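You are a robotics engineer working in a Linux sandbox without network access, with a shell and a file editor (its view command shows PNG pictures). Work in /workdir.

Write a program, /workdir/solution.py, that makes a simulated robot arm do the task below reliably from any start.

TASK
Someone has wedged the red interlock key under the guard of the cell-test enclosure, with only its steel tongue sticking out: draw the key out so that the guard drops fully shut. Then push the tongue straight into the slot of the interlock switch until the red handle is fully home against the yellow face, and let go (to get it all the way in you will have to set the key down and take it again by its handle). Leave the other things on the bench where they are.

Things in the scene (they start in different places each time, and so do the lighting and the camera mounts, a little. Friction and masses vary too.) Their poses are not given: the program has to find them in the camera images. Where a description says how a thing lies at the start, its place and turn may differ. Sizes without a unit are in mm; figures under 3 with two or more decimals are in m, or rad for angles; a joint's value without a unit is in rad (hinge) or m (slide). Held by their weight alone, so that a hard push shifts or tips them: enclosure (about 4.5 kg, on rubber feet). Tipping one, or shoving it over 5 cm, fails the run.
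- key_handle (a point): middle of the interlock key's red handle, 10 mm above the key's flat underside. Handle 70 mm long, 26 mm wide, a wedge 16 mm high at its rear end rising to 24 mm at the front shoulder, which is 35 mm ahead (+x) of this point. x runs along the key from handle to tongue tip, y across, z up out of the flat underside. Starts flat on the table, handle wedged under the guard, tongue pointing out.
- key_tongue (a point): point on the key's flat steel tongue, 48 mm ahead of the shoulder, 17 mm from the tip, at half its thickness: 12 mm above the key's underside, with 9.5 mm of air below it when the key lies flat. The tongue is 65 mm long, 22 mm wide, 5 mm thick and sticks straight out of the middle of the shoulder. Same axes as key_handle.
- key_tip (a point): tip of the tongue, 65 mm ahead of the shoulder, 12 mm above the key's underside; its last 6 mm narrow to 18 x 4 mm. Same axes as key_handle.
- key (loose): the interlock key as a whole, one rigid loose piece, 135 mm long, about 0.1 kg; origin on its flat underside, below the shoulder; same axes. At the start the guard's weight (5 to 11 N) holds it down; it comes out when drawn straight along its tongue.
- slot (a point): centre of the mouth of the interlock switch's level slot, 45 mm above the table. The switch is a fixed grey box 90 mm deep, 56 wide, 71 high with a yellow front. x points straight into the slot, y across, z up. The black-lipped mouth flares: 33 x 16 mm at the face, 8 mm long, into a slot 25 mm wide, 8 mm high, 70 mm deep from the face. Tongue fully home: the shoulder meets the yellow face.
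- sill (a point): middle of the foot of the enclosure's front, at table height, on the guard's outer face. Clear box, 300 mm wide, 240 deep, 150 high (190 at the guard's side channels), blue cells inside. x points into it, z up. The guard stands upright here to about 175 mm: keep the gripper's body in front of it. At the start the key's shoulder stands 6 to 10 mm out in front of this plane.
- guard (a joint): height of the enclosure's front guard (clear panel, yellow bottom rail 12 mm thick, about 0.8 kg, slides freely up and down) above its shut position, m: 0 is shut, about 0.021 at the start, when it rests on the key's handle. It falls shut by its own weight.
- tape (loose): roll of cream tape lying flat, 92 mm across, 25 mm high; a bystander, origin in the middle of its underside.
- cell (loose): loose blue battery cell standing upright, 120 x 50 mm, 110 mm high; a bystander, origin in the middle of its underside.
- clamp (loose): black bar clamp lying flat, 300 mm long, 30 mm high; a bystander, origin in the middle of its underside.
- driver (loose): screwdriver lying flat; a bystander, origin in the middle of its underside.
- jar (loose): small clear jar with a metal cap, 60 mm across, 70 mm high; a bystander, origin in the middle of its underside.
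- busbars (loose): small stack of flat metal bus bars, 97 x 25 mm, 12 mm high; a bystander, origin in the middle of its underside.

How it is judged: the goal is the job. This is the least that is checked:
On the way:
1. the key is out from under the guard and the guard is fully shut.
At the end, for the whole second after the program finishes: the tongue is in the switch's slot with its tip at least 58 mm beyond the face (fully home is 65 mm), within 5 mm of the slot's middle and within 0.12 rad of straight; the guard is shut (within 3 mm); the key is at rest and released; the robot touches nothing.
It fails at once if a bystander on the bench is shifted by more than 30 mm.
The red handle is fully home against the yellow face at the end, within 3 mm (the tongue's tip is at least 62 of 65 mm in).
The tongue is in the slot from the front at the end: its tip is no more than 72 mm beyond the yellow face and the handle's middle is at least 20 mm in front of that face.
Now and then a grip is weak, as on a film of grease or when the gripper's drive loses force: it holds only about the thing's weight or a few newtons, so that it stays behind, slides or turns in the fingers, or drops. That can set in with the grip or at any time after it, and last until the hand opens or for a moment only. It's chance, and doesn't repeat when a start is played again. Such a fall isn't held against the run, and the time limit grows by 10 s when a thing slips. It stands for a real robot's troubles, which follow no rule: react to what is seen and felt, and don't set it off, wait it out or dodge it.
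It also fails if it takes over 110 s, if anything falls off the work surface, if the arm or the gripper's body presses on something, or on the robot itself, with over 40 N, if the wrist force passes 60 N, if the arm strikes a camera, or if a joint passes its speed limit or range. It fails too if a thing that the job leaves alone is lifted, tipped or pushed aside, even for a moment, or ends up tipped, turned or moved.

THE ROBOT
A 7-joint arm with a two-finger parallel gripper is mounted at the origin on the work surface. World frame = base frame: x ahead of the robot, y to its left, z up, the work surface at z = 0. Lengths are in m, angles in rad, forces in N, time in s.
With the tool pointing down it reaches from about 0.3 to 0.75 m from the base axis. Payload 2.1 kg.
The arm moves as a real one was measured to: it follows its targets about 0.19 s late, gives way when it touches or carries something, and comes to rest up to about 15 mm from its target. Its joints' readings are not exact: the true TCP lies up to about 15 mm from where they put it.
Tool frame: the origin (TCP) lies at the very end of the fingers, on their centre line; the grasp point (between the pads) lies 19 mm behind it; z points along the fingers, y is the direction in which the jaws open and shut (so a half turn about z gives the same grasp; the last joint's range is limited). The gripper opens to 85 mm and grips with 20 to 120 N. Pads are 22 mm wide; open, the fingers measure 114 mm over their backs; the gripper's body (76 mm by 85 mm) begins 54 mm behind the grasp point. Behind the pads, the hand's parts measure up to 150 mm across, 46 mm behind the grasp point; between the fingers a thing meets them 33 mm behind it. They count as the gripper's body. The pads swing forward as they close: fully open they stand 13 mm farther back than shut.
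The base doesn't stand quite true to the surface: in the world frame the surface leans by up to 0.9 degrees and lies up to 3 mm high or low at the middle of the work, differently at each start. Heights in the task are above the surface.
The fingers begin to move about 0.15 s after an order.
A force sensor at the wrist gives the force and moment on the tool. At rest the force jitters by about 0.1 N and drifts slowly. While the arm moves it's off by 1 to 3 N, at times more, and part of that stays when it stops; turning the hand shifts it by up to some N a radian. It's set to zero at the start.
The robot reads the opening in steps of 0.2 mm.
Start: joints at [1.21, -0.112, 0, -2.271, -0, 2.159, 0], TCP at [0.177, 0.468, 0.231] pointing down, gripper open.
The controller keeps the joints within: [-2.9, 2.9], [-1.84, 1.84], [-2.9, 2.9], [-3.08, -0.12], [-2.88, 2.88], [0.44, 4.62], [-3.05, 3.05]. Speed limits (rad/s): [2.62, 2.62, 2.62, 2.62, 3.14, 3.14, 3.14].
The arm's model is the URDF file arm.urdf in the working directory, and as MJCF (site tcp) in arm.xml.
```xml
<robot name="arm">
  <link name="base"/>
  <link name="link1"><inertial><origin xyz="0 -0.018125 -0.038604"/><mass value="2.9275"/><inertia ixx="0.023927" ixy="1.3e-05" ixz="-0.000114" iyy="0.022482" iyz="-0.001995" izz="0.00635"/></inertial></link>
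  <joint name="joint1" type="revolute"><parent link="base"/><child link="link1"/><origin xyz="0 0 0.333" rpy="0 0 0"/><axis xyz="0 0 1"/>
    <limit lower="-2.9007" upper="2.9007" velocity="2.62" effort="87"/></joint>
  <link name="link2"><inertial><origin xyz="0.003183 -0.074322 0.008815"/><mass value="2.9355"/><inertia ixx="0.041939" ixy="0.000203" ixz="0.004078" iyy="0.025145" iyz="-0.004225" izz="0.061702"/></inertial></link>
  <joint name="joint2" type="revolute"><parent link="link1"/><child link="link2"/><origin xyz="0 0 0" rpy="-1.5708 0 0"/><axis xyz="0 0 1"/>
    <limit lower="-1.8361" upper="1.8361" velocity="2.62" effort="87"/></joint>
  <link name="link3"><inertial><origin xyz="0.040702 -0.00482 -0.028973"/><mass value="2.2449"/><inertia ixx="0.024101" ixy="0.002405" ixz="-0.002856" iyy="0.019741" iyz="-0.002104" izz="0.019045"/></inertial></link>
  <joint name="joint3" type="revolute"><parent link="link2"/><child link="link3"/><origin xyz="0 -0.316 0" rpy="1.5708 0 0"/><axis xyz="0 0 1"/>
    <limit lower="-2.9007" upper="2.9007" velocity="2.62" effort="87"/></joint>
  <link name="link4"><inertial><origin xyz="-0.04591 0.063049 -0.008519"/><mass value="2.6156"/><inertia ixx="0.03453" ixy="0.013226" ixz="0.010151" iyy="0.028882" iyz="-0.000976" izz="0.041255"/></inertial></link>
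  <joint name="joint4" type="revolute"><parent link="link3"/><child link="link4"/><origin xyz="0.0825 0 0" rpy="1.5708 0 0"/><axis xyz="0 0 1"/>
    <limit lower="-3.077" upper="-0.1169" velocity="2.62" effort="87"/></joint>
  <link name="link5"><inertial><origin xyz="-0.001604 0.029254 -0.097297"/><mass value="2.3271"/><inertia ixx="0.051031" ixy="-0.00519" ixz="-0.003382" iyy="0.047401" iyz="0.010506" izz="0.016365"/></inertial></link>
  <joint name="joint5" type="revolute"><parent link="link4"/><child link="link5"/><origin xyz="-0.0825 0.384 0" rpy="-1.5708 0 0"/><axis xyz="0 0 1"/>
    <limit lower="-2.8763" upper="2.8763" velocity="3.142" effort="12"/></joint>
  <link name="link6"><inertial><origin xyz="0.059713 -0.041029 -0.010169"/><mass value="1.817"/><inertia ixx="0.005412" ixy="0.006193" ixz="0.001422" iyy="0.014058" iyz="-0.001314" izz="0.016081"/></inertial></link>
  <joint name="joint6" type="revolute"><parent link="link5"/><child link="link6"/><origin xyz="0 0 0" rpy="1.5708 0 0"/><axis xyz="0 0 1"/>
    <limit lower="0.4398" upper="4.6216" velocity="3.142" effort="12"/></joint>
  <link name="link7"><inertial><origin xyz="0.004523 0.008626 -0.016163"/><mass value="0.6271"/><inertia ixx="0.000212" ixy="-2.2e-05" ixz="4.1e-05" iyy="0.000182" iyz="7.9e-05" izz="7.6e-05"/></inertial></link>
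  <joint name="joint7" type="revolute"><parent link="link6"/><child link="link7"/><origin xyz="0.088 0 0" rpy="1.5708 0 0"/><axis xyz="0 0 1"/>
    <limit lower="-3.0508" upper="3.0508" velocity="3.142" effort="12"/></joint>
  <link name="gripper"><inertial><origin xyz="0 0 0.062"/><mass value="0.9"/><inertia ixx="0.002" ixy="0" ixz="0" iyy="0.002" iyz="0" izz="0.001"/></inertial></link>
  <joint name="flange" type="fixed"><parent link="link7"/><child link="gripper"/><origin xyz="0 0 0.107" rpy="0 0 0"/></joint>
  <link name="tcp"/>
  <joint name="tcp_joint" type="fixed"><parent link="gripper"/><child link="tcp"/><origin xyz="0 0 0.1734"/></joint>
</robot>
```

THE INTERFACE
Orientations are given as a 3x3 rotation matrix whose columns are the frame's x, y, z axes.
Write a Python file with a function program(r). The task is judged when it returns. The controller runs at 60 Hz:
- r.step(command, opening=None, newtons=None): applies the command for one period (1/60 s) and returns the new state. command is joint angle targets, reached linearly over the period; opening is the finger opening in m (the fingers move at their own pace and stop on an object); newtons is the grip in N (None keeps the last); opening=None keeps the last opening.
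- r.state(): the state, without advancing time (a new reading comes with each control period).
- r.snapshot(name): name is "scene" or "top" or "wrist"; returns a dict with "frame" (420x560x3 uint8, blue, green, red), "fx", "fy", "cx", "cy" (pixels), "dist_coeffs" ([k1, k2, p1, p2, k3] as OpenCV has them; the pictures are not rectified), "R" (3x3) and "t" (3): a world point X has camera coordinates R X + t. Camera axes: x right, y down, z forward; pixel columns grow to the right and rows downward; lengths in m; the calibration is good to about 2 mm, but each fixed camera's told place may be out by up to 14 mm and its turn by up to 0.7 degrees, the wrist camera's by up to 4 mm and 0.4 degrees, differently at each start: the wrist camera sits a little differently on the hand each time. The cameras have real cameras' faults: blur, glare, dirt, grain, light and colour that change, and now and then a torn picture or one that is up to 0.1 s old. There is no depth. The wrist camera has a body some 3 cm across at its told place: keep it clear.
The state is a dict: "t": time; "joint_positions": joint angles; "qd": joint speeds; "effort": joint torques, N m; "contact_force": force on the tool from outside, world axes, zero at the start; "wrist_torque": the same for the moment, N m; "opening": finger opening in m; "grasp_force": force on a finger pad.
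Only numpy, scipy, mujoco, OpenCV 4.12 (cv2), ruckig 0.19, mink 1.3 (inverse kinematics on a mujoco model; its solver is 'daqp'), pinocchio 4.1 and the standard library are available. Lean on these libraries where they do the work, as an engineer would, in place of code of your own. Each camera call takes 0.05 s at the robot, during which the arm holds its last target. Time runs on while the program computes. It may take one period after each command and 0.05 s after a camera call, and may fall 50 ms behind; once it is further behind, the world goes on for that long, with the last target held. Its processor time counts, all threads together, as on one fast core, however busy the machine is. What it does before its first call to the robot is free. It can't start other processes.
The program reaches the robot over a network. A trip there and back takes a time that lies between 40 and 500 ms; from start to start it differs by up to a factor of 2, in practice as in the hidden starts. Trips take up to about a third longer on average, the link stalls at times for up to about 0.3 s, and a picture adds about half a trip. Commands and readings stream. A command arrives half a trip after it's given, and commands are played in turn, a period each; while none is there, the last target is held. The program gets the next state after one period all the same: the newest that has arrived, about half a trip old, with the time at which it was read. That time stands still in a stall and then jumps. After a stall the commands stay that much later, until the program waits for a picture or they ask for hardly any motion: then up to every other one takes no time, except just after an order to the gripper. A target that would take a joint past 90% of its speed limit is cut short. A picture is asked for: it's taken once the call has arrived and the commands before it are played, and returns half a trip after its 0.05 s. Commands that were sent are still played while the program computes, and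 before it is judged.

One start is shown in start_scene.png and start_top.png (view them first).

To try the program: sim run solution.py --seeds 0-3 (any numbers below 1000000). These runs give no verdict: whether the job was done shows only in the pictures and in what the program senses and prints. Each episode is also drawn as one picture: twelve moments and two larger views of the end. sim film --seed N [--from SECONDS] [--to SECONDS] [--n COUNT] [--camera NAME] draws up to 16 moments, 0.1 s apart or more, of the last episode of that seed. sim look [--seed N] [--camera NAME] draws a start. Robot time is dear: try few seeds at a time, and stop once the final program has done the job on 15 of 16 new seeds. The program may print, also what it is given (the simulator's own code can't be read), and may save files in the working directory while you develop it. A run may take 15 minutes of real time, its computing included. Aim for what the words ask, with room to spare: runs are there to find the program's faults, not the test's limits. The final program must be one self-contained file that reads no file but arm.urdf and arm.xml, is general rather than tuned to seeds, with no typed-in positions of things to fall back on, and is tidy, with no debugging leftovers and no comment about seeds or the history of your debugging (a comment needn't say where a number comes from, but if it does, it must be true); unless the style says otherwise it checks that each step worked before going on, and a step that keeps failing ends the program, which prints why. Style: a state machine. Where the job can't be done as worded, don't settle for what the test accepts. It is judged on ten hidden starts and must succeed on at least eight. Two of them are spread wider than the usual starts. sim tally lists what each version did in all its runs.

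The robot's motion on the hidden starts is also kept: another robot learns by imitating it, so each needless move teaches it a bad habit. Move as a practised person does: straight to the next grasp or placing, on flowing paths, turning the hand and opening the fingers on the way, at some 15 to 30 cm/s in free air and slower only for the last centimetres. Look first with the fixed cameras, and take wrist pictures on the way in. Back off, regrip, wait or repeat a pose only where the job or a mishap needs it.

```bash
cd /workdir; ls -la; cat arm.xml; sim --help; nproc
```

View /workdir/start_scene.png

View /workdir/start_top.png

```text
total 644
drwxr-xr-x  3 agent agent   4096 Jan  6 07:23 .
drwxr-xr-x 23 root  root    4096 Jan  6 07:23 ..
-rw-r--r--  1 agent agent   3548 Jan  1  1970 arm.urdf
-rw-r--r--  1 agent agent   2518 Jan  1  1970 arm.xml
drwxr-xr-x  2 agent agent   4096 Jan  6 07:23 pics
-rw-r--r--  1 agent agent 324264 Jan  1  1970 start_scene.png
-rw-r--r--  1 agent agent 310454 Jan  1  1970 start_top.png
<mujoco model="arm">
  <compiler angle="radian" eulerseq="XYZ"/>
  <worldbody>
    <body name="link1" pos="0 0 0.333" euler="0 0 0">
      <joint name="joint1" axis="0 0 1" range="-2.9007 2.9007" armature="0.175"/>
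      <inertial pos="0 -0.018125 -0.038604" mass="2.9275" fullinertia="0.023927 0.022482 0.00635 1.3e-05 -0.000114 -0.001995"/>
      <body name="link2" pos="0 0 0" euler="-1.5708 0 0">
        <joint name="joint2" axis="0 0 1" range="-1.8361 1.8361" armature="0.14"/>
        <inertial pos="0.003183 -0.074322 0.008815" mass="2.9355" fullinertia="0.041939 0.025145 0.061702 0.000203 0.004078 -0.004225"/>
        <body name="link3" pos="0 -0.316 0" euler="1.5708 0 0">
          <joint name="joint3" axis="0 0 1" range="-2.9007 2.9007" armature="0.111"/>
          <inertial pos="0.040702 -0.00482 -0.028973" mass="2.2449" fullinertia="0.024101 0.019741 0.019045 0.002405 -0.002856 -0.002104"/>
          <body name="link4" pos="0.0825 0 0" euler="1.5708 0 0">
            <joint name="joint4" axis="0 0 1" range="-3.077 -0.1169" armature="0.136"/>
            <inertial pos="-0.04591 0.063049 -0.008519" mass="2.6156" fullinertia="0.03453 0.028882 0.041255 0.013226 0.010151 -0.000976"/>
            <body name="link5" pos="-0.0825 0.384 0" euler="-1.5708 0 0">
              <joint name="joint5" axis="0 0 1" range="-2.8763 2.8763" armature="0.0451"/>
              <inertial pos="-0.001604 0.029254 -0.097297" mass="2.3271" fullinertia="0.051031 0.047401 0.016365 -0.00519 -0.003382 0.010506"/>
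              <body name="link6" pos="0 0 0" euler="1.5708 0 0">
                <joint name="joint6" axis="0 0 1" range="0.4398 4.6216" armature="0.0313"/>
                <inertial pos="0.059713 -0.041029 -0.010169" mass="1.817" fullinertia="0.005412 0.014058 0.016081 0.006193 0.001422 -0.001314"/>
                <body name="link7" pos="0.088 0 0" euler="1.5708 0 0">
                  <joint name="joint7" axis="0 0 1" range="-3.0508 3.0508" armature="0.0281"/>
                  <inertial pos="0.004523 0.008626 -0.016163" mass="0.6271" fullinertia="0.000212 0.000182 7.6e-05 -2.2e-05 4.1e-05 7.9e-05"/>
                  <body name="gripper" pos="0 0 0.107" euler="0 0 0">
                    <inertial pos="0 0 0.062" mass="0.9" diaginertia="0.002 0.002 0.001"/>
                    <site name="tcp" pos="0 0 0.1734"/>
                  </body>
                </body>
              </body>
            </body>
          </body>
        </body>
      </body>
    </body>
  </worldbody>
</mujoco>usage: sim [-h] {run,look,film,tally} ...

positional arguments:
  {run,look,film,tally}

options:
  -h, --help            show this help message and exit
4
```

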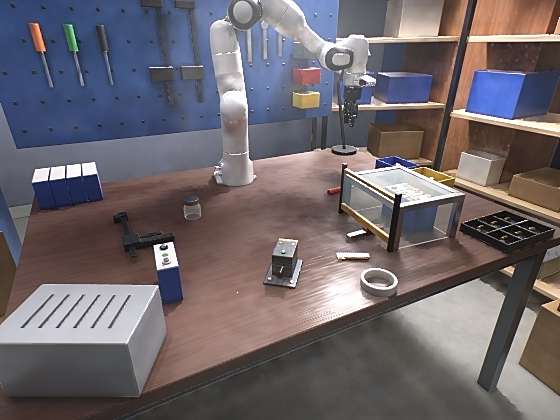

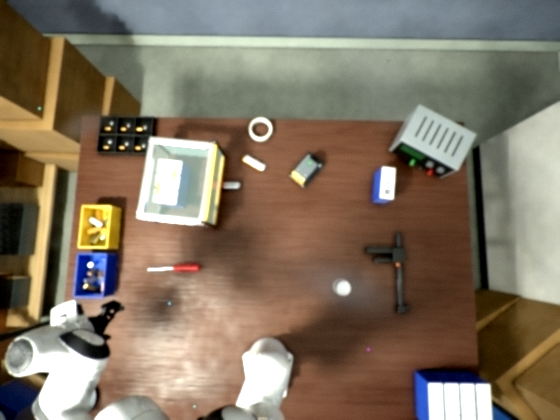

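```bash
cd /workdir; for c in run look film tally; do sim $c --help; done; ls pics; sim tally; python -c "import sys;print(sys.version)"; pip list 2>/dev/null
```

```text
usage: sim run [-h] [--seeds SEEDS] [--film] program

positional arguments:
  program

options:
  -h, --help     show this help message and exit
  --seeds SEEDS
  --film
usage: sim look [-h] [--seed SEED] [--camera CAMERA]

options:
  -h, --help       show this help message and exit
  --seed SEED
  --camera CAMERA
usage: sim film [-h] [--seed SEED] [--from START] [--to STOP] [--n N]
                [--camera CAMERA]

options:
  -h, --help       show this help message and exit
  --seed SEED
  --from START
  --to STOP
  --n N
  --camera CAMERA
usage: sim tally [-h] [program]

positional arguments:
  program

options:
  -h, --help  show this help message and exit
no runs yet
3.13.15 (main, Aug  5 2026, 12:25:43) [GCC 15.3.0]
```

```bash
cd /workdir; for s in 0 1 2 3; do sim look --seed $s; done; sim look --seed 0 --camera wrist; ls pics; python -c "import matplotlib" 
```

```text
picture: /workdir/pics/look_1.png
picture: /workdir/pics/look_2.png
picture: /workdir/pics/look_3.png
picture: /workdir/pics/look_4.png
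picture: /workdir/pics/look_5.png
look_1.png
look_2.png
look_3.png
look_4.png
look_5.png
Traceback (most recent call last):
  File "<string>", line 1, in <module>
    import matplotlib
ModuleNotFoundError: No module named 'matplotlib'
```

View /workdir/pics/look_1.png

View /workdir/pics/look_2.png

View /workdir/pics/look_5.png

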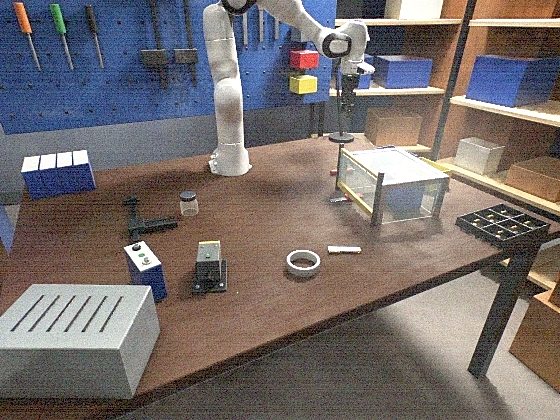

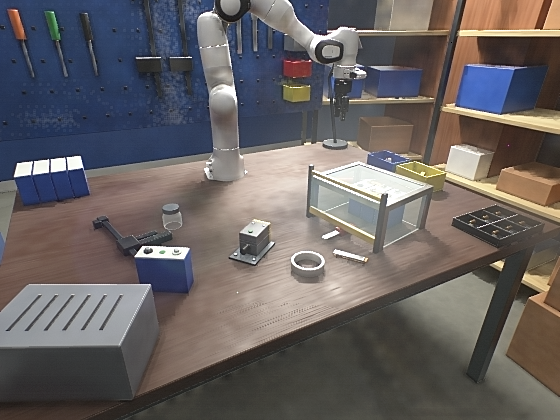

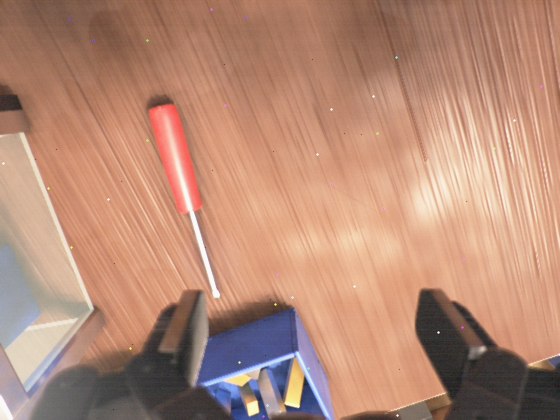

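```bash
cd /workdir; mkdir -p data dev; cat > dev/cap.py <<'E'
import pickle, time, os, numpy as np
def program(r):
    s=r.state()
    d={'state':s}
    for n in ('top','scene','wrist'):
        d[n]=r.snapshot(n)
        print(n, r.state()['t'])
    k=len([f for f in os.listdir('data') if f.startswith('start')])
    pickle.dump(d,open('data/start_%d.pkl'%time.time_ns(),'wb'))
    np.set_printoptions(precision=4,suppress=True)
    print(s)
    for n in ('top','scene','wrist'):
        c=d[n]; print(n,{k:v for k,v in c.items() if k not in('frame','R','t')}, -np.array(c['R']).T@c['t'], np.array(c['R']).ravel())
E
time sim run dev/cap.py --seeds 0-11; ls data
```

```text
seed 0: ran (3.58 s)
  peaks (forces smoothed over 0.04 s; joint_speed as a share of its limit): {'wrist_N': 0.06, 'joint_speed': 0.0}
  printed:
    top 0.5083
    scene 1.225
    wrist 2.0083
    {'t': 0.0, 'joint_positions': array([ 1.21  , -0.1125,  0.    , -2.27  , -0.    ,  2.1592,  0.    ]), 'qd': array([-0.0012, -0.0005, -0.001 , -0.    ,  0.0005,  0.0016, -0.0002]), 'effort': array([ -0.1138, -26.7721,  -0.182 ,  22.5209,   0.6542,   2.2999,
             0.0091]), 'contact_force': array([0., 0., 0.]), 'wrist_torque': array([-0.0025, -0.0016, -0.0037]), 'grasp_force': 0.0, 'opening': 0.08543200000000001}
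    top {'fx': 304.71000000000004, 'fy': 304.71000000000004, 'cx': 283.5833333333333, 'cy': 213.18666666666667, 'dist_coeffs': array([0., 0., 0., 0., 0.])} [ 0.4039 -0.076   1.2049] [-0.013  -0.9999 -0.0071 -0.9913  0.0138 -0.1312  0.1313  0.0053 -0.9913]
    scene {'fx': 361.72499999999997, 'fy': 361.72499999999997, 'cx': 275.3875, 'cy': 216.5, 'dist_coeffs': array([0.05, 0.  , 0.  , 0.  , 0.  ])} [ 1.444  -0.526   0.6245] [ 0.4551  0.8903  0.0142  0.4325 -0.2071 -0.8775 -0.7783  0.4055 -0.4793]
    wrist {'fx': 376.425, 'fy': 374.83833333333337, 'cx': 279.5, 'cy': 209.5, 'dist_coeffs': array([-0.0883,  0.055 ,  0.    ,  0.    ,  0.    ])} [0.1585 0.3839 0.3737] [-0.9357  0.3529  0.0001  0.3331  0.8831  0.3304  0.1165  0.3091 -0.9439]
seed 1: ran (3.27 s)
  peaks (forces smoothed over 0.04 s; joint_speed as a share of its limit): {'wrist_N': 0.05, 'joint_speed': 0.0}
  printed:
    top 0.4417
    scene 1.0583
    wrist 1.7667
    {'t': 0.0, 'joint_positions': array([ 1.21  , -0.1124,  0.    , -2.27  ,  0.    ,  2.1592, -0.    ]), 'qd': array([-0.0011,  0.0001,  0.0012,  0.001 ,  0.0008,  0.0009,  0.0003]), 'effort': array([ -0.3393, -26.4094,  -0.4224,  22.6728,   0.6848,   2.339 ,
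             0.0086]), 'contact_force': array([0., 0., 0.]), 'wrist_torque': array([ 0.0037, -0.0084,  0.0025]), 'grasp_force': 0.0, 'opening': 0.08543200000000001}
    top {'fx': 304.71000000000004, 'fy': 304.71000000000004, 'cx': 283.5833333333333, 'cy': 213.18666666666667, 'dist_coeffs': array([0., 0., 0., 0., 0.])} [ 0.3904 -0.0517  1.2195] [-0.0201 -0.9998 -0.0066 -0.9916  0.0208 -0.1277  0.1278  0.004  -0.9918]
    scene {'fx': 361.72499999999997, 'fy': 361.72499999999997, 'cx': 275.3875, 'cy': 216.5, 'dist_coeffs': array([0.05, 0.  , 0.  , 0.  , 0.  ])} [ 1.4577 -0.5416  0.5704] [ 0.4706  0.8823  0.0037  0.3999 -0.2095 -0.8923 -0.7865  0.4214 -0.4515]
    wrist {'fx': 376.425, 'fy': 374.83833333333337, 'cx': 279.5, 'cy': 209.5, 'dist_coeffs': array([-0.0883,  0.055 ,  0.    ,  0.    ,  0.    ])} [0.1585 0.3839 0.3737] [-0.9357  0.3528  0.0001  0.333   0.8831  0.3304  0.1165  0.3091 -0.9439]
seed 2: ran (2.71 s)
  peaks (forces smoothed over 0.04 s; joint_speed as a share of its limit): {'wrist_N': 0.07, 'joint_speed': 0.0}
  printed:
    top 0.325
    scene 0.7833
    wrist 1.2583
    {'t': 0.0, 'joint_positions': array([ 1.21  , -0.1124, -0.    , -2.27  , -0.    ,  2.1593,  0.    ]), 'qd': array([ 0.0007,  0.0008,  0.0009, -0.0008,  0.0003,  0.0005,  0.0002]), 'effort': array([ -0.0577, -26.8449,  -0.1499,  22.4933,   0.6619,   2.2956,
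            -0.0241]), 'contact_force': array([0., 0., 0.]), 'wrist_torque': array([ 0.0009,  0.0048, -0.0026]), 'grasp_force': 0.0, 'opening': 0.08543200000000001}
    top {'fx': 304.71000000000004, 'fy': 304.71000000000004, 'cx': 283.5833333333333, 'cy': 213.18666666666667, 'dist_coeffs': array([0., 0., 0., 0., 0.])} [ 0.3903 -0.0528  1.2326] [ 0.0107 -0.9998  0.0143 -0.9898 -0.0126 -0.1416  0.1417 -0.0126 -0.9898]
    scene {'fx': 361.72499999999997, 'fy': 361.72499999999997, 'cx': 275.3875, 'cy': 216.5, 'dist_coeffs': array([0.05, 0.  , 0.  , 0.  , 0.  ])} [ 1.4584 -0.513   0.6   ] [ 0.4457  0.8952 -0.0068  0.4261 -0.2188 -0.8778 -0.7873  0.3883 -0.4789]
    wrist {'fx': 376.425, 'fy': 374.83833333333337, 'cx': 279.5, 'cy': 209.5, 'dist_coeffs': array([-0.0883,  0.055 ,  0.    ,  0.    ,  0.    ])} [0.1585 0.3839 0.3737] [-0.9357  0.3529  0.0001  0.3331  0.8831  0.3304  0.1165  0.3091 -0.9439]
seed 3: ran (3.78 s)
  peaks (forces smoothed over 0.04 s; joint_speed as a share of its limit): {'wrist_N': 0.04, 'joint_speed': 0.0}
  printed:
    top 0.575
    scene 1.4167
    wrist 2.2333
    {'t': 0.0, 'joint_positions': array([ 1.21  , -0.1124, -0.0001, -2.27  ,  0.    ,  2.1592,  0.    ]), 'qd': array([ 0.0001,  0.0008, -0.0001, -0.0005,  0.0002, -0.0013,  0.0003]), 'effort': array([  0.3483, -26.7952,   0.2801,  22.4764,   0.6659,   2.3153,
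             0.0131]), 'contact_force': array([0., 0., 0.]), 'wrist_torque': array([-0.0025, -0.0034, -0.0052]), 'grasp_force': 0.0, 'opening': 0.08543200000000001}
    top {'fx': 304.71000000000004, 'fy': 304.71000000000004, 'cx': 283.5833333333333, 'cy': 213.18666666666667, 'dist_coeffs': array([0., 0., 0., 0., 0.])} [ 0.3884 -0.0608  1.2259] [ 0.0237 -0.9997 -0.007  -0.9923 -0.0226 -0.1215  0.1213  0.0098 -0.9926]
    scene {'fx': 361.72499999999997, 'fy': 361.72499999999997, 'cx': 275.3875, 'cy': 216.5, 'dist_coeffs': array([0.05, 0.  , 0.  , 0.  , 0.  ])} [ 1.4534 -0.5244  0.6149] [ 0.4485  0.8938  0.0031  0.4456 -0.2206 -0.8676 -0.7748  0.3905 -0.4973]
    wrist {'fx': 376.425, 'fy': 374.83833333333337, 'cx': 279.5, 'cy': 209.5, 'dist_coeffs': array([-0.0883,  0.055 ,  0.    ,  0.    ,  0.    ])} [0.1586 0.3838 0.3737] [-0.9356  0.353   0.0001  0.3332  0.8831  0.3304  0.1165  0.3091 -0.9439]
seed 4: ran (3.06 s)
  peaks (forces smoothed over 0.04 s; joint_speed as a share of its limit): {'wrist_N': 0.04, 'joint_speed': 0.0}
  printed:
    top 0.3917
    scene 0.975
    wrist 1.5917
    {'t': 0.0, 'joint_positions': array([ 1.21  , -0.1124,  0.    , -2.27  ,  0.    ,  2.1592, -0.    ]), 'qd': array([-0.0005, -0.0002, -0.0004,  0.0004,  0.0005, -0.0002,  0.0002]), 'effort': array([ -0.225 , -26.4523,  -0.3451,  22.6463,   0.6527,   2.3704,
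            -0.0316]), 'contact_force': array([0., 0., 0.]), 'wrist_torque': array([ 0.0097, -0.0069,  0.0104]), 'grasp_force': 0.0, 'opening': 0.08543200000000001}
    top {'fx': 304.71000000000004, 'fy': 304.71000000000004, 'cx': 283.5833333333333, 'cy': 213.18666666666667, 'dist_coeffs': array([0., 0., 0., 0., 0.])} [ 0.3902 -0.0629  1.2196] [ 0.0078 -0.9999 -0.0147 -0.9908 -0.0057 -0.1355  0.1354  0.0157 -0.9907]
    scene {'fx': 361.72499999999997, 'fy': 361.72499999999997, 'cx': 275.3875, 'cy': 216.5, 'dist_coeffs': array([0.05, 0.  , 0.  , 0.  , 0.  ])} [ 1.4636 -0.4976  0.6086] [ 0.4457  0.8949 -0.0208  0.4    -0.2199 -0.8898 -0.8009  0.3882 -0.456 ]
    wrist {'fx': 376.425, 'fy': 374.83833333333337, 'cx': 279.5, 'cy': 209.5, 'dist_coeffs': array([-0.0883,  0.055 ,  0.    ,  0.    ,  0.    ])} [0.1585 0.3839 0.3737] [-0.9357  0.3528  0.0001  0.333   0.8831  0.3304  0.1165  0.3091 -0.9439]
seed 5: ran (3.11 s)
  peaks (forces smoothed over 0.04 s; joint_speed as a share of its limit): {'wrist_N': 0.03, 'joint_speed': 0.0}
  printed:
    top 0.4083
    scene 1.0083
    wrist 1.6083
    {'t': 0.0, 'joint_positions': array([ 1.21  , -0.1125, -0.    , -2.27  ,  0.    ,  2.1592, -0.    ]), 'qd': array([-0.0006, -0.001 ,  0.0005, -0.0003,  0.0004, -0.0014, -0.0004]), 'effort': array([ -0.1322, -26.9096,  -0.2253,  22.4389,   0.6399,   2.2855,
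             0.022 ]), 'contact_force': array([0., 0., 0.]), 'wrist_torque': array([-0.0008,  0.0022,  0.0035]), 'grasp_force': 0.0, 'opening': 0.08543200000000001}
    top {'fx': 304.71000000000004, 'fy': 304.71000000000004, 'cx': 283.5833333333333, 'cy': 213.18666666666667, 'dist_coeffs': array([0., 0., 0., 0., 0.])} [ 0.3915 -0.0596  1.2055] [-0.0214 -0.9998  0.0037 -0.9916  0.0208 -0.1279  0.1278 -0.0064 -0.9918]
    scene {'fx': 361.72499999999997, 'fy': 361.72499999999997, 'cx': 275.3875, 'cy': 216.5, 'dist_coeffs': array([0.05, 0.  , 0.  , 0.  , 0.  ])} [ 1.4543 -0.5364  0.6027] [ 0.4501  0.8926  0.0243  0.4287 -0.1921 -0.8828 -0.7833  0.4078 -0.4692]
    wrist {'fx': 376.425, 'fy': 374.83833333333337, 'cx': 279.5, 'cy': 209.5, 'dist_coeffs': array([-0.0883,  0.055 ,  0.    ,  0.    ,  0.    ])} [0.1585 0.3839 0.3737] [-0.9357  0.3529  0.0001  0.3331  0.8831  0.3304  0.1165  0.3091 -0.9439]
seed 6: ran (3.05 s)
  peaks (forces smoothed over 0.04 s; joint_speed as a share of its limit): {'wrist_N': 0.06, 'joint_speed': 0.0}
  printed:
    top 0.4083
    scene 0.95
    wrist 1.5833
    {'t': 0.0, 'joint_positions': array([ 1.21  , -0.1124,  0.    , -2.27  , -0.    ,  2.1593, -0.    ]), 'qd': array([ 0.0001, -0.0006, -0.0005,  0.0003,  0.0002, -0.0003,  0.0002]), 'effort': array([ -0.2933, -26.5097,  -0.42  ,  22.6076,   0.6305,   2.3371,
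            -0.0126]), 'contact_force': array([0., 0., 0.]), 'wrist_torque': array([0.0043, 0.0015, 0.002 ]), 'grasp_force': 0.0, 'opening': 0.08543200000000001}
    top {'fx': 304.71000000000004, 'fy': 304.71000000000004, 'cx': 283.5833333333333, 'cy': 213.18666666666667, 'dist_coeffs': array([0., 0., 0., 0., 0.])} [ 0.4275 -0.0712  1.218 ] [ 0.0136 -0.9999  0.0024 -0.994  -0.0138 -0.1081  0.1082 -0.0009 -0.9941]
    scene {'fx': 361.72499999999997, 'fy': 361.72499999999997, 'cx': 275.3875, 'cy': 216.5, 'dist_coeffs': array([0.05, 0.  , 0.  , 0.  , 0.  ])} [ 1.4543 -0.5231  0.6093] [ 0.4591  0.8884  0.0049  0.4217 -0.2131 -0.8813 -0.7819  0.4067 -0.4725]
    wrist {'fx': 376.425, 'fy': 374.83833333333337, 'cx': 279.5, 'cy': 209.5, 'dist_coeffs': array([-0.0883,  0.055 ,  0.    ,  0.    ,  0.    ])} [0.1585 0.3839 0.3737] [-0.9357  0.3528  0.0001  0.333   0.8831  0.3304  0.1165  0.3091 -0.9439]
seed 7: ran (3.73 s)
  peaks (forces smoothed over 0.04 s; joint_speed as a share of its limit): {'wrist_N': 0.04, 'joint_speed': 0.0}
  printed:
    top 0.5333
    scene 1.275
    wrist 2.175
    {'t': 0.0, 'joint_positions': array([ 1.21  , -0.1124, -0.0001, -2.27  ,  0.    ,  2.1592, -0.    ]), 'qd': array([ 0.0001,  0.0004,  0.0011, -0.0008,  0.0005,  0.0006,  0.    ]), 'effort': array([  0.1033, -26.9472,  -0.06  ,  22.4976,   0.6445,   2.2537,
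             0.0111]), 'contact_force': array([0., 0., 0.]), 'wrist_torque': array([-0.0052,  0.0035,  0.0094]), 'grasp_force': 0.0, 'opening': 0.08543200000000001}
    top {'fx': 304.71000000000004, 'fy': 304.71000000000004, 'cx': 283.5833333333333, 'cy': 213.18666666666667, 'dist_coeffs': array([0., 0., 0., 0., 0.])} [ 0.3639 -0.0804  1.2025] [ 0.0325 -0.9992 -0.0246 -0.9867 -0.0282 -0.1598  0.159   0.0295 -0.9868]
    scene {'fx': 361.72499999999997, 'fy': 361.72499999999997, 'cx': 275.3875, 'cy': 216.5, 'dist_coeffs': array([0.05, 0.  , 0.  , 0.  , 0.  ])} [ 1.4299 -0.5367  0.5849] [ 0.4786  0.878  -0.0111  0.403  -0.2309 -0.8856 -0.7801  0.4193 -0.4644]
    wrist {'fx': 376.425, 'fy': 374.83833333333337, 'cx': 279.5, 'cy': 209.5, 'dist_coeffs': array([-0.0883,  0.055 ,  0.    ,  0.    ,  0.    ])} [0.1585 0.3838 0.3737] [-0.9357  0.3529  0.0001  0.3331  0.8831  0.3304  0.1165  0.3091 -0.9439]
seed 8: ran (2.82 s)
  peaks (forces smoothed over 0.04 s; joint_speed as a share of its limit): {'wrist_N': 0.06, 'joint_speed': 0.0}
  printed:
    top 0.3583
    scene 0.8917
    wrist 1.3583
    {'t': 0.0, 'joint_positions': array([ 1.21  , -0.1124, -0.    , -2.27  ,  0.    ,  2.1593,  0.    ]), 'qd': array([ 0.0001,  0.0001,  0.0001,  0.0003,  0.0005, -0.001 , -0.0008]), 'effort': array([ -0.0934, -26.5226,  -0.2508,  22.5867,   0.6731,   2.3274,
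            -0.0178]), 'contact_force': array([0., 0., 0.]), 'wrist_torque': array([-0.0011,  0.0057, -0.0061]), 'grasp_force': 0.0, 'opening': 0.08543200000000001}
    top {'fx': 304.71000000000004, 'fy': 304.71000000000004, 'cx': 283.5833333333333, 'cy': 213.18666666666667, 'dist_coeffs': array([0., 0., 0., 0., 0.])} [ 0.4169 -0.0491  1.2212] [ 0.0211 -0.9993  0.0312 -0.9935 -0.0244 -0.1112  0.1119 -0.0286 -0.9933]
    scene {'fx': 361.72499999999997, 'fy': 361.72499999999997, 'cx': 275.3875, 'cy': 216.5, 'dist_coeffs': array([0.05, 0.  , 0.  , 0.  , 0.  ])} [ 1.4835 -0.5167  0.5772] [ 0.4369  0.8993 -0.0194  0.3962 -0.2118 -0.8934 -0.8075  0.3827 -0.4489]
    wrist {'fx': 376.425, 'fy': 374.83833333333337, 'cx': 279.5, 'cy': 209.5, 'dist_coeffs': array([-0.0883,  0.055 ,  0.    ,  0.    ,  0.    ])} [0.1585 0.3839 0.3737] [-0.9357  0.3529  0.0001  0.3331  0.8831  0.3304  0.1165  0.3091 -0.9439]
seed 9: ran (3.42 s)
  peaks (forces smoothed over 0.04 s; joint_speed as a share of its limit): {'wrist_N': 0.05, 'joint_speed': 0.0}
  printed:
    top 0.4667
    scene 1.175
    wrist 1.8583
    {'t': 0.0, 'joint_positions': array([ 1.21  , -0.1124,  0.    , -2.27  , -0.    ,  2.1592,  0.    ]), 'qd': array([-0.0004,  0.0002,  0.0006, -0.0006,  0.0003,  0.0002,  0.0001]), 'effort': array([ -0.2585, -26.3772,  -0.3036,  22.6747,   0.6463,   2.3161,
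            -0.0351]), 'contact_force': array([0., 0., 0.]), 'wrist_torque': array([ 0.002 ,  0.006 , -0.0003]), 'grasp_force': 0.0, 'opening': 0.08543200000000001}
    top {'fx': 304.71000000000004, 'fy': 304.71000000000004, 'cx': 283.5833333333333, 'cy': 213.18666666666667, 'dist_coeffs': array([0., 0., 0., 0., 0.])} [ 0.4081 -0.0446  1.2263] [-0.0301 -0.9995  0.0076 -0.9906  0.0288 -0.1341  0.1338 -0.0115 -0.9909]
    scene {'fx': 361.72499999999997, 'fy': 361.72499999999997, 'cx': 275.3875, 'cy': 216.5, 'dist_coeffs': array([0.05, 0.  , 0.  , 0.  , 0.  ])} [ 1.4525 -0.5062  0.5874] [ 0.4563  0.8898  0.002   0.4051 -0.2057 -0.8908 -0.7923  0.4073 -0.4543]
    wrist {'fx': 376.425, 'fy': 374.83833333333337, 'cx': 279.5, 'cy': 209.5, 'dist_coeffs': array([-0.0883,  0.055 ,  0.    ,  0.    ,  0.    ])} [0.1585 0.3839 0.3737] [-0.9357  0.3528  0.0001  0.333   0.8831  0.3304  0.1165  0.3091 -0.9439]
seed 10: ran (2.88 s)
  peaks (forces smoothed over 0.04 s; joint_speed as a share of its limit): {'wrist_N': 0.03, 'joint_speed': 0.0}
  printed:
    top 0.375
    scene 0.8667
    wrist 1.4333
    {'t': 0.0, 'joint_positions': array([ 1.21  , -0.1124,  0.    , -2.27  ,  0.    ,  2.1592, -0.    ]), 'qd': array([ 0.0007, -0.0003,  0.0002, -0.0002,  0.0001, -0.0009, -0.0004]), 'effort': array([ -0.3092, -26.5789,  -0.4468,  22.5445,   0.6768,   2.3275,
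            -0.0344]), 'contact_force': array([0., 0., 0.]), 'wrist_torque': array([ 0.0059, -0.006 ,  0.0048]), 'grasp_force': 0.0, 'opening': 0.08543200000000001}
    top {'fx': 304.71000000000004, 'fy': 304.71000000000004, 'cx': 283.5833333333333, 'cy': 213.18666666666667, 'dist_coeffs': array([0., 0., 0., 0., 0.])} [ 0.4303 -0.0746  1.2305] [ 0.024  -0.9997 -0.0032 -0.9963 -0.0237 -0.0832  0.0831  0.0052 -0.9965]
    scene {'fx': 361.72499999999997, 'fy': 361.72499999999997, 'cx': 275.3875, 'cy': 216.5, 'dist_coeffs': array([0.05, 0.  , 0.  , 0.  , 0.  ])} [ 1.4534 -0.5119  0.5978] [ 0.4693  0.883   0.0094  0.4285 -0.2185 -0.8767 -0.7721  0.4155 -0.4809]
    wrist {'fx': 376.425, 'fy': 374.83833333333337, 'cx': 279.5, 'cy': 209.5, 'dist_coeffs': array([-0.0883,  0.055 ,  0.    ,  0.    ,  0.    ])} [0.1585 0.3839 0.3737] [-0.9357  0.3528  0.0001  0.333   0.8831  0.3304  0.1165  0.3091 -0.9439]
seed 11: ran (3.86 s)
  peaks (forces smoothed over 0.04 s; joint_speed as a share of its limit): {'wrist_N': 0.06, 'joint_speed': 0.0}
  printed:
    top 0.5667
    scene 1.3917
    wrist 2.2667
    {'t': 0.0, 'joint_positions': array([ 1.21  , -0.1124, -0.0001, -2.2701,  0.    ,  2.1593, -0.    ]), 'qd': array([-0.001 , -0.0012,  0.    , -0.001 , -0.0003, -0.0004, -0.0006]), 'effort': array([  0.2243, -26.495 ,   0.0543,  22.634 ,   0.6289,   2.2865,
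            -0.0061]), 'contact_force': array([0., 0., 0.]), 'wrist_torque': array([ 0.0012, -0.0088, -0.006 ]), 'grasp_force': 0.0, 'opening': 0.08543200000000001}
    top {'fx': 304.71000000000004, 'fy': 304.71000000000004, 'cx': 283.5833333333333, 'cy': 213.18666666666667, 'dist_coeffs': array([0., 0., 0., 0., 0.])} [ 0.3757 -0.0572  1.2272] [-0.0042 -1.     -0.009  -0.9906  0.0054 -0.1366  0.1367  0.0083 -0.9906]
    scene {'fx': 361.72499999999997, 'fy': 361.72499999999997, 'cx': 275.3875, 'cy': 216.5, 'dist_coeffs': array([0.05, 0.  , 0.  , 0.  , 0.  ])} [ 1.4336 -0.4992  0.6096] [ 0.4328  0.9015 -0.005   0.4375 -0.2149 -0.8732 -0.7882  0.3757 -0.4874]
    wrist {'fx': 376.425, 'fy': 374.83833333333337, 'cx': 279.5, 'cy': 209.5, 'dist_coeffs': array([-0.0883,  0.055 ,  0.    ,  0.    ,  0.    ])} [0.1586 0.3838 0.3737] [-0.9357  0.3529  0.0001  0.3331  0.8831  0.3304  0.1165  0.3091 -0.9439]
12 run
start_1799220281706298448.pkl
start_1799220282817039674.pkl
start_1799220283037709116.pkl
start_1799220283639507579.pkl
start_1799220297787189089.pkl
start_1799220298823119067.pkl
start_1799220301079269077.pkl
start_1799220302032053826.pkl
start_1799220312212872119.pkl
start_1799220315048219973.pkl
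start_1799220315553341033.pkl
start_1799220317508688949.pkl

real	0m49.351s
user	0m0.056s
sys	0m0.017s
```

```bash
cd /workdir; cat > dev/m1.py <<'E'
import pickle,glob,cv2,numpy as np
fs=sorted(glob.glob('data/start*'))
D=[pickle.load(open(f,'rb')) for f in fs]
ims=[cv2.resize(d['top']['frame'][90:330,90:470],None,fx=1.6,fy=1.6,interpolation=cv2.INTER_CUBIC) for d in D]
cv2.imwrite('pics/m_top.png',np.vstack([np.hstack(ims[i:i+3]) for i in range(0,12,3)]))
ims=[cv2.resize(d['scene']['frame'][120:340,110:490],None,fx=1.6,fy=1.6,interpolation=cv2.INTER_CUBIC) for d in D]
cv2.imwrite('pics/m_scene.png',np.vstack([np.hstack(ims[i:i+3]) for i in range(0,12,3)]))
E
python dev/m1.py
```

View /workdir/pics/m_top.png

View /workdir/pics/m_scene.png

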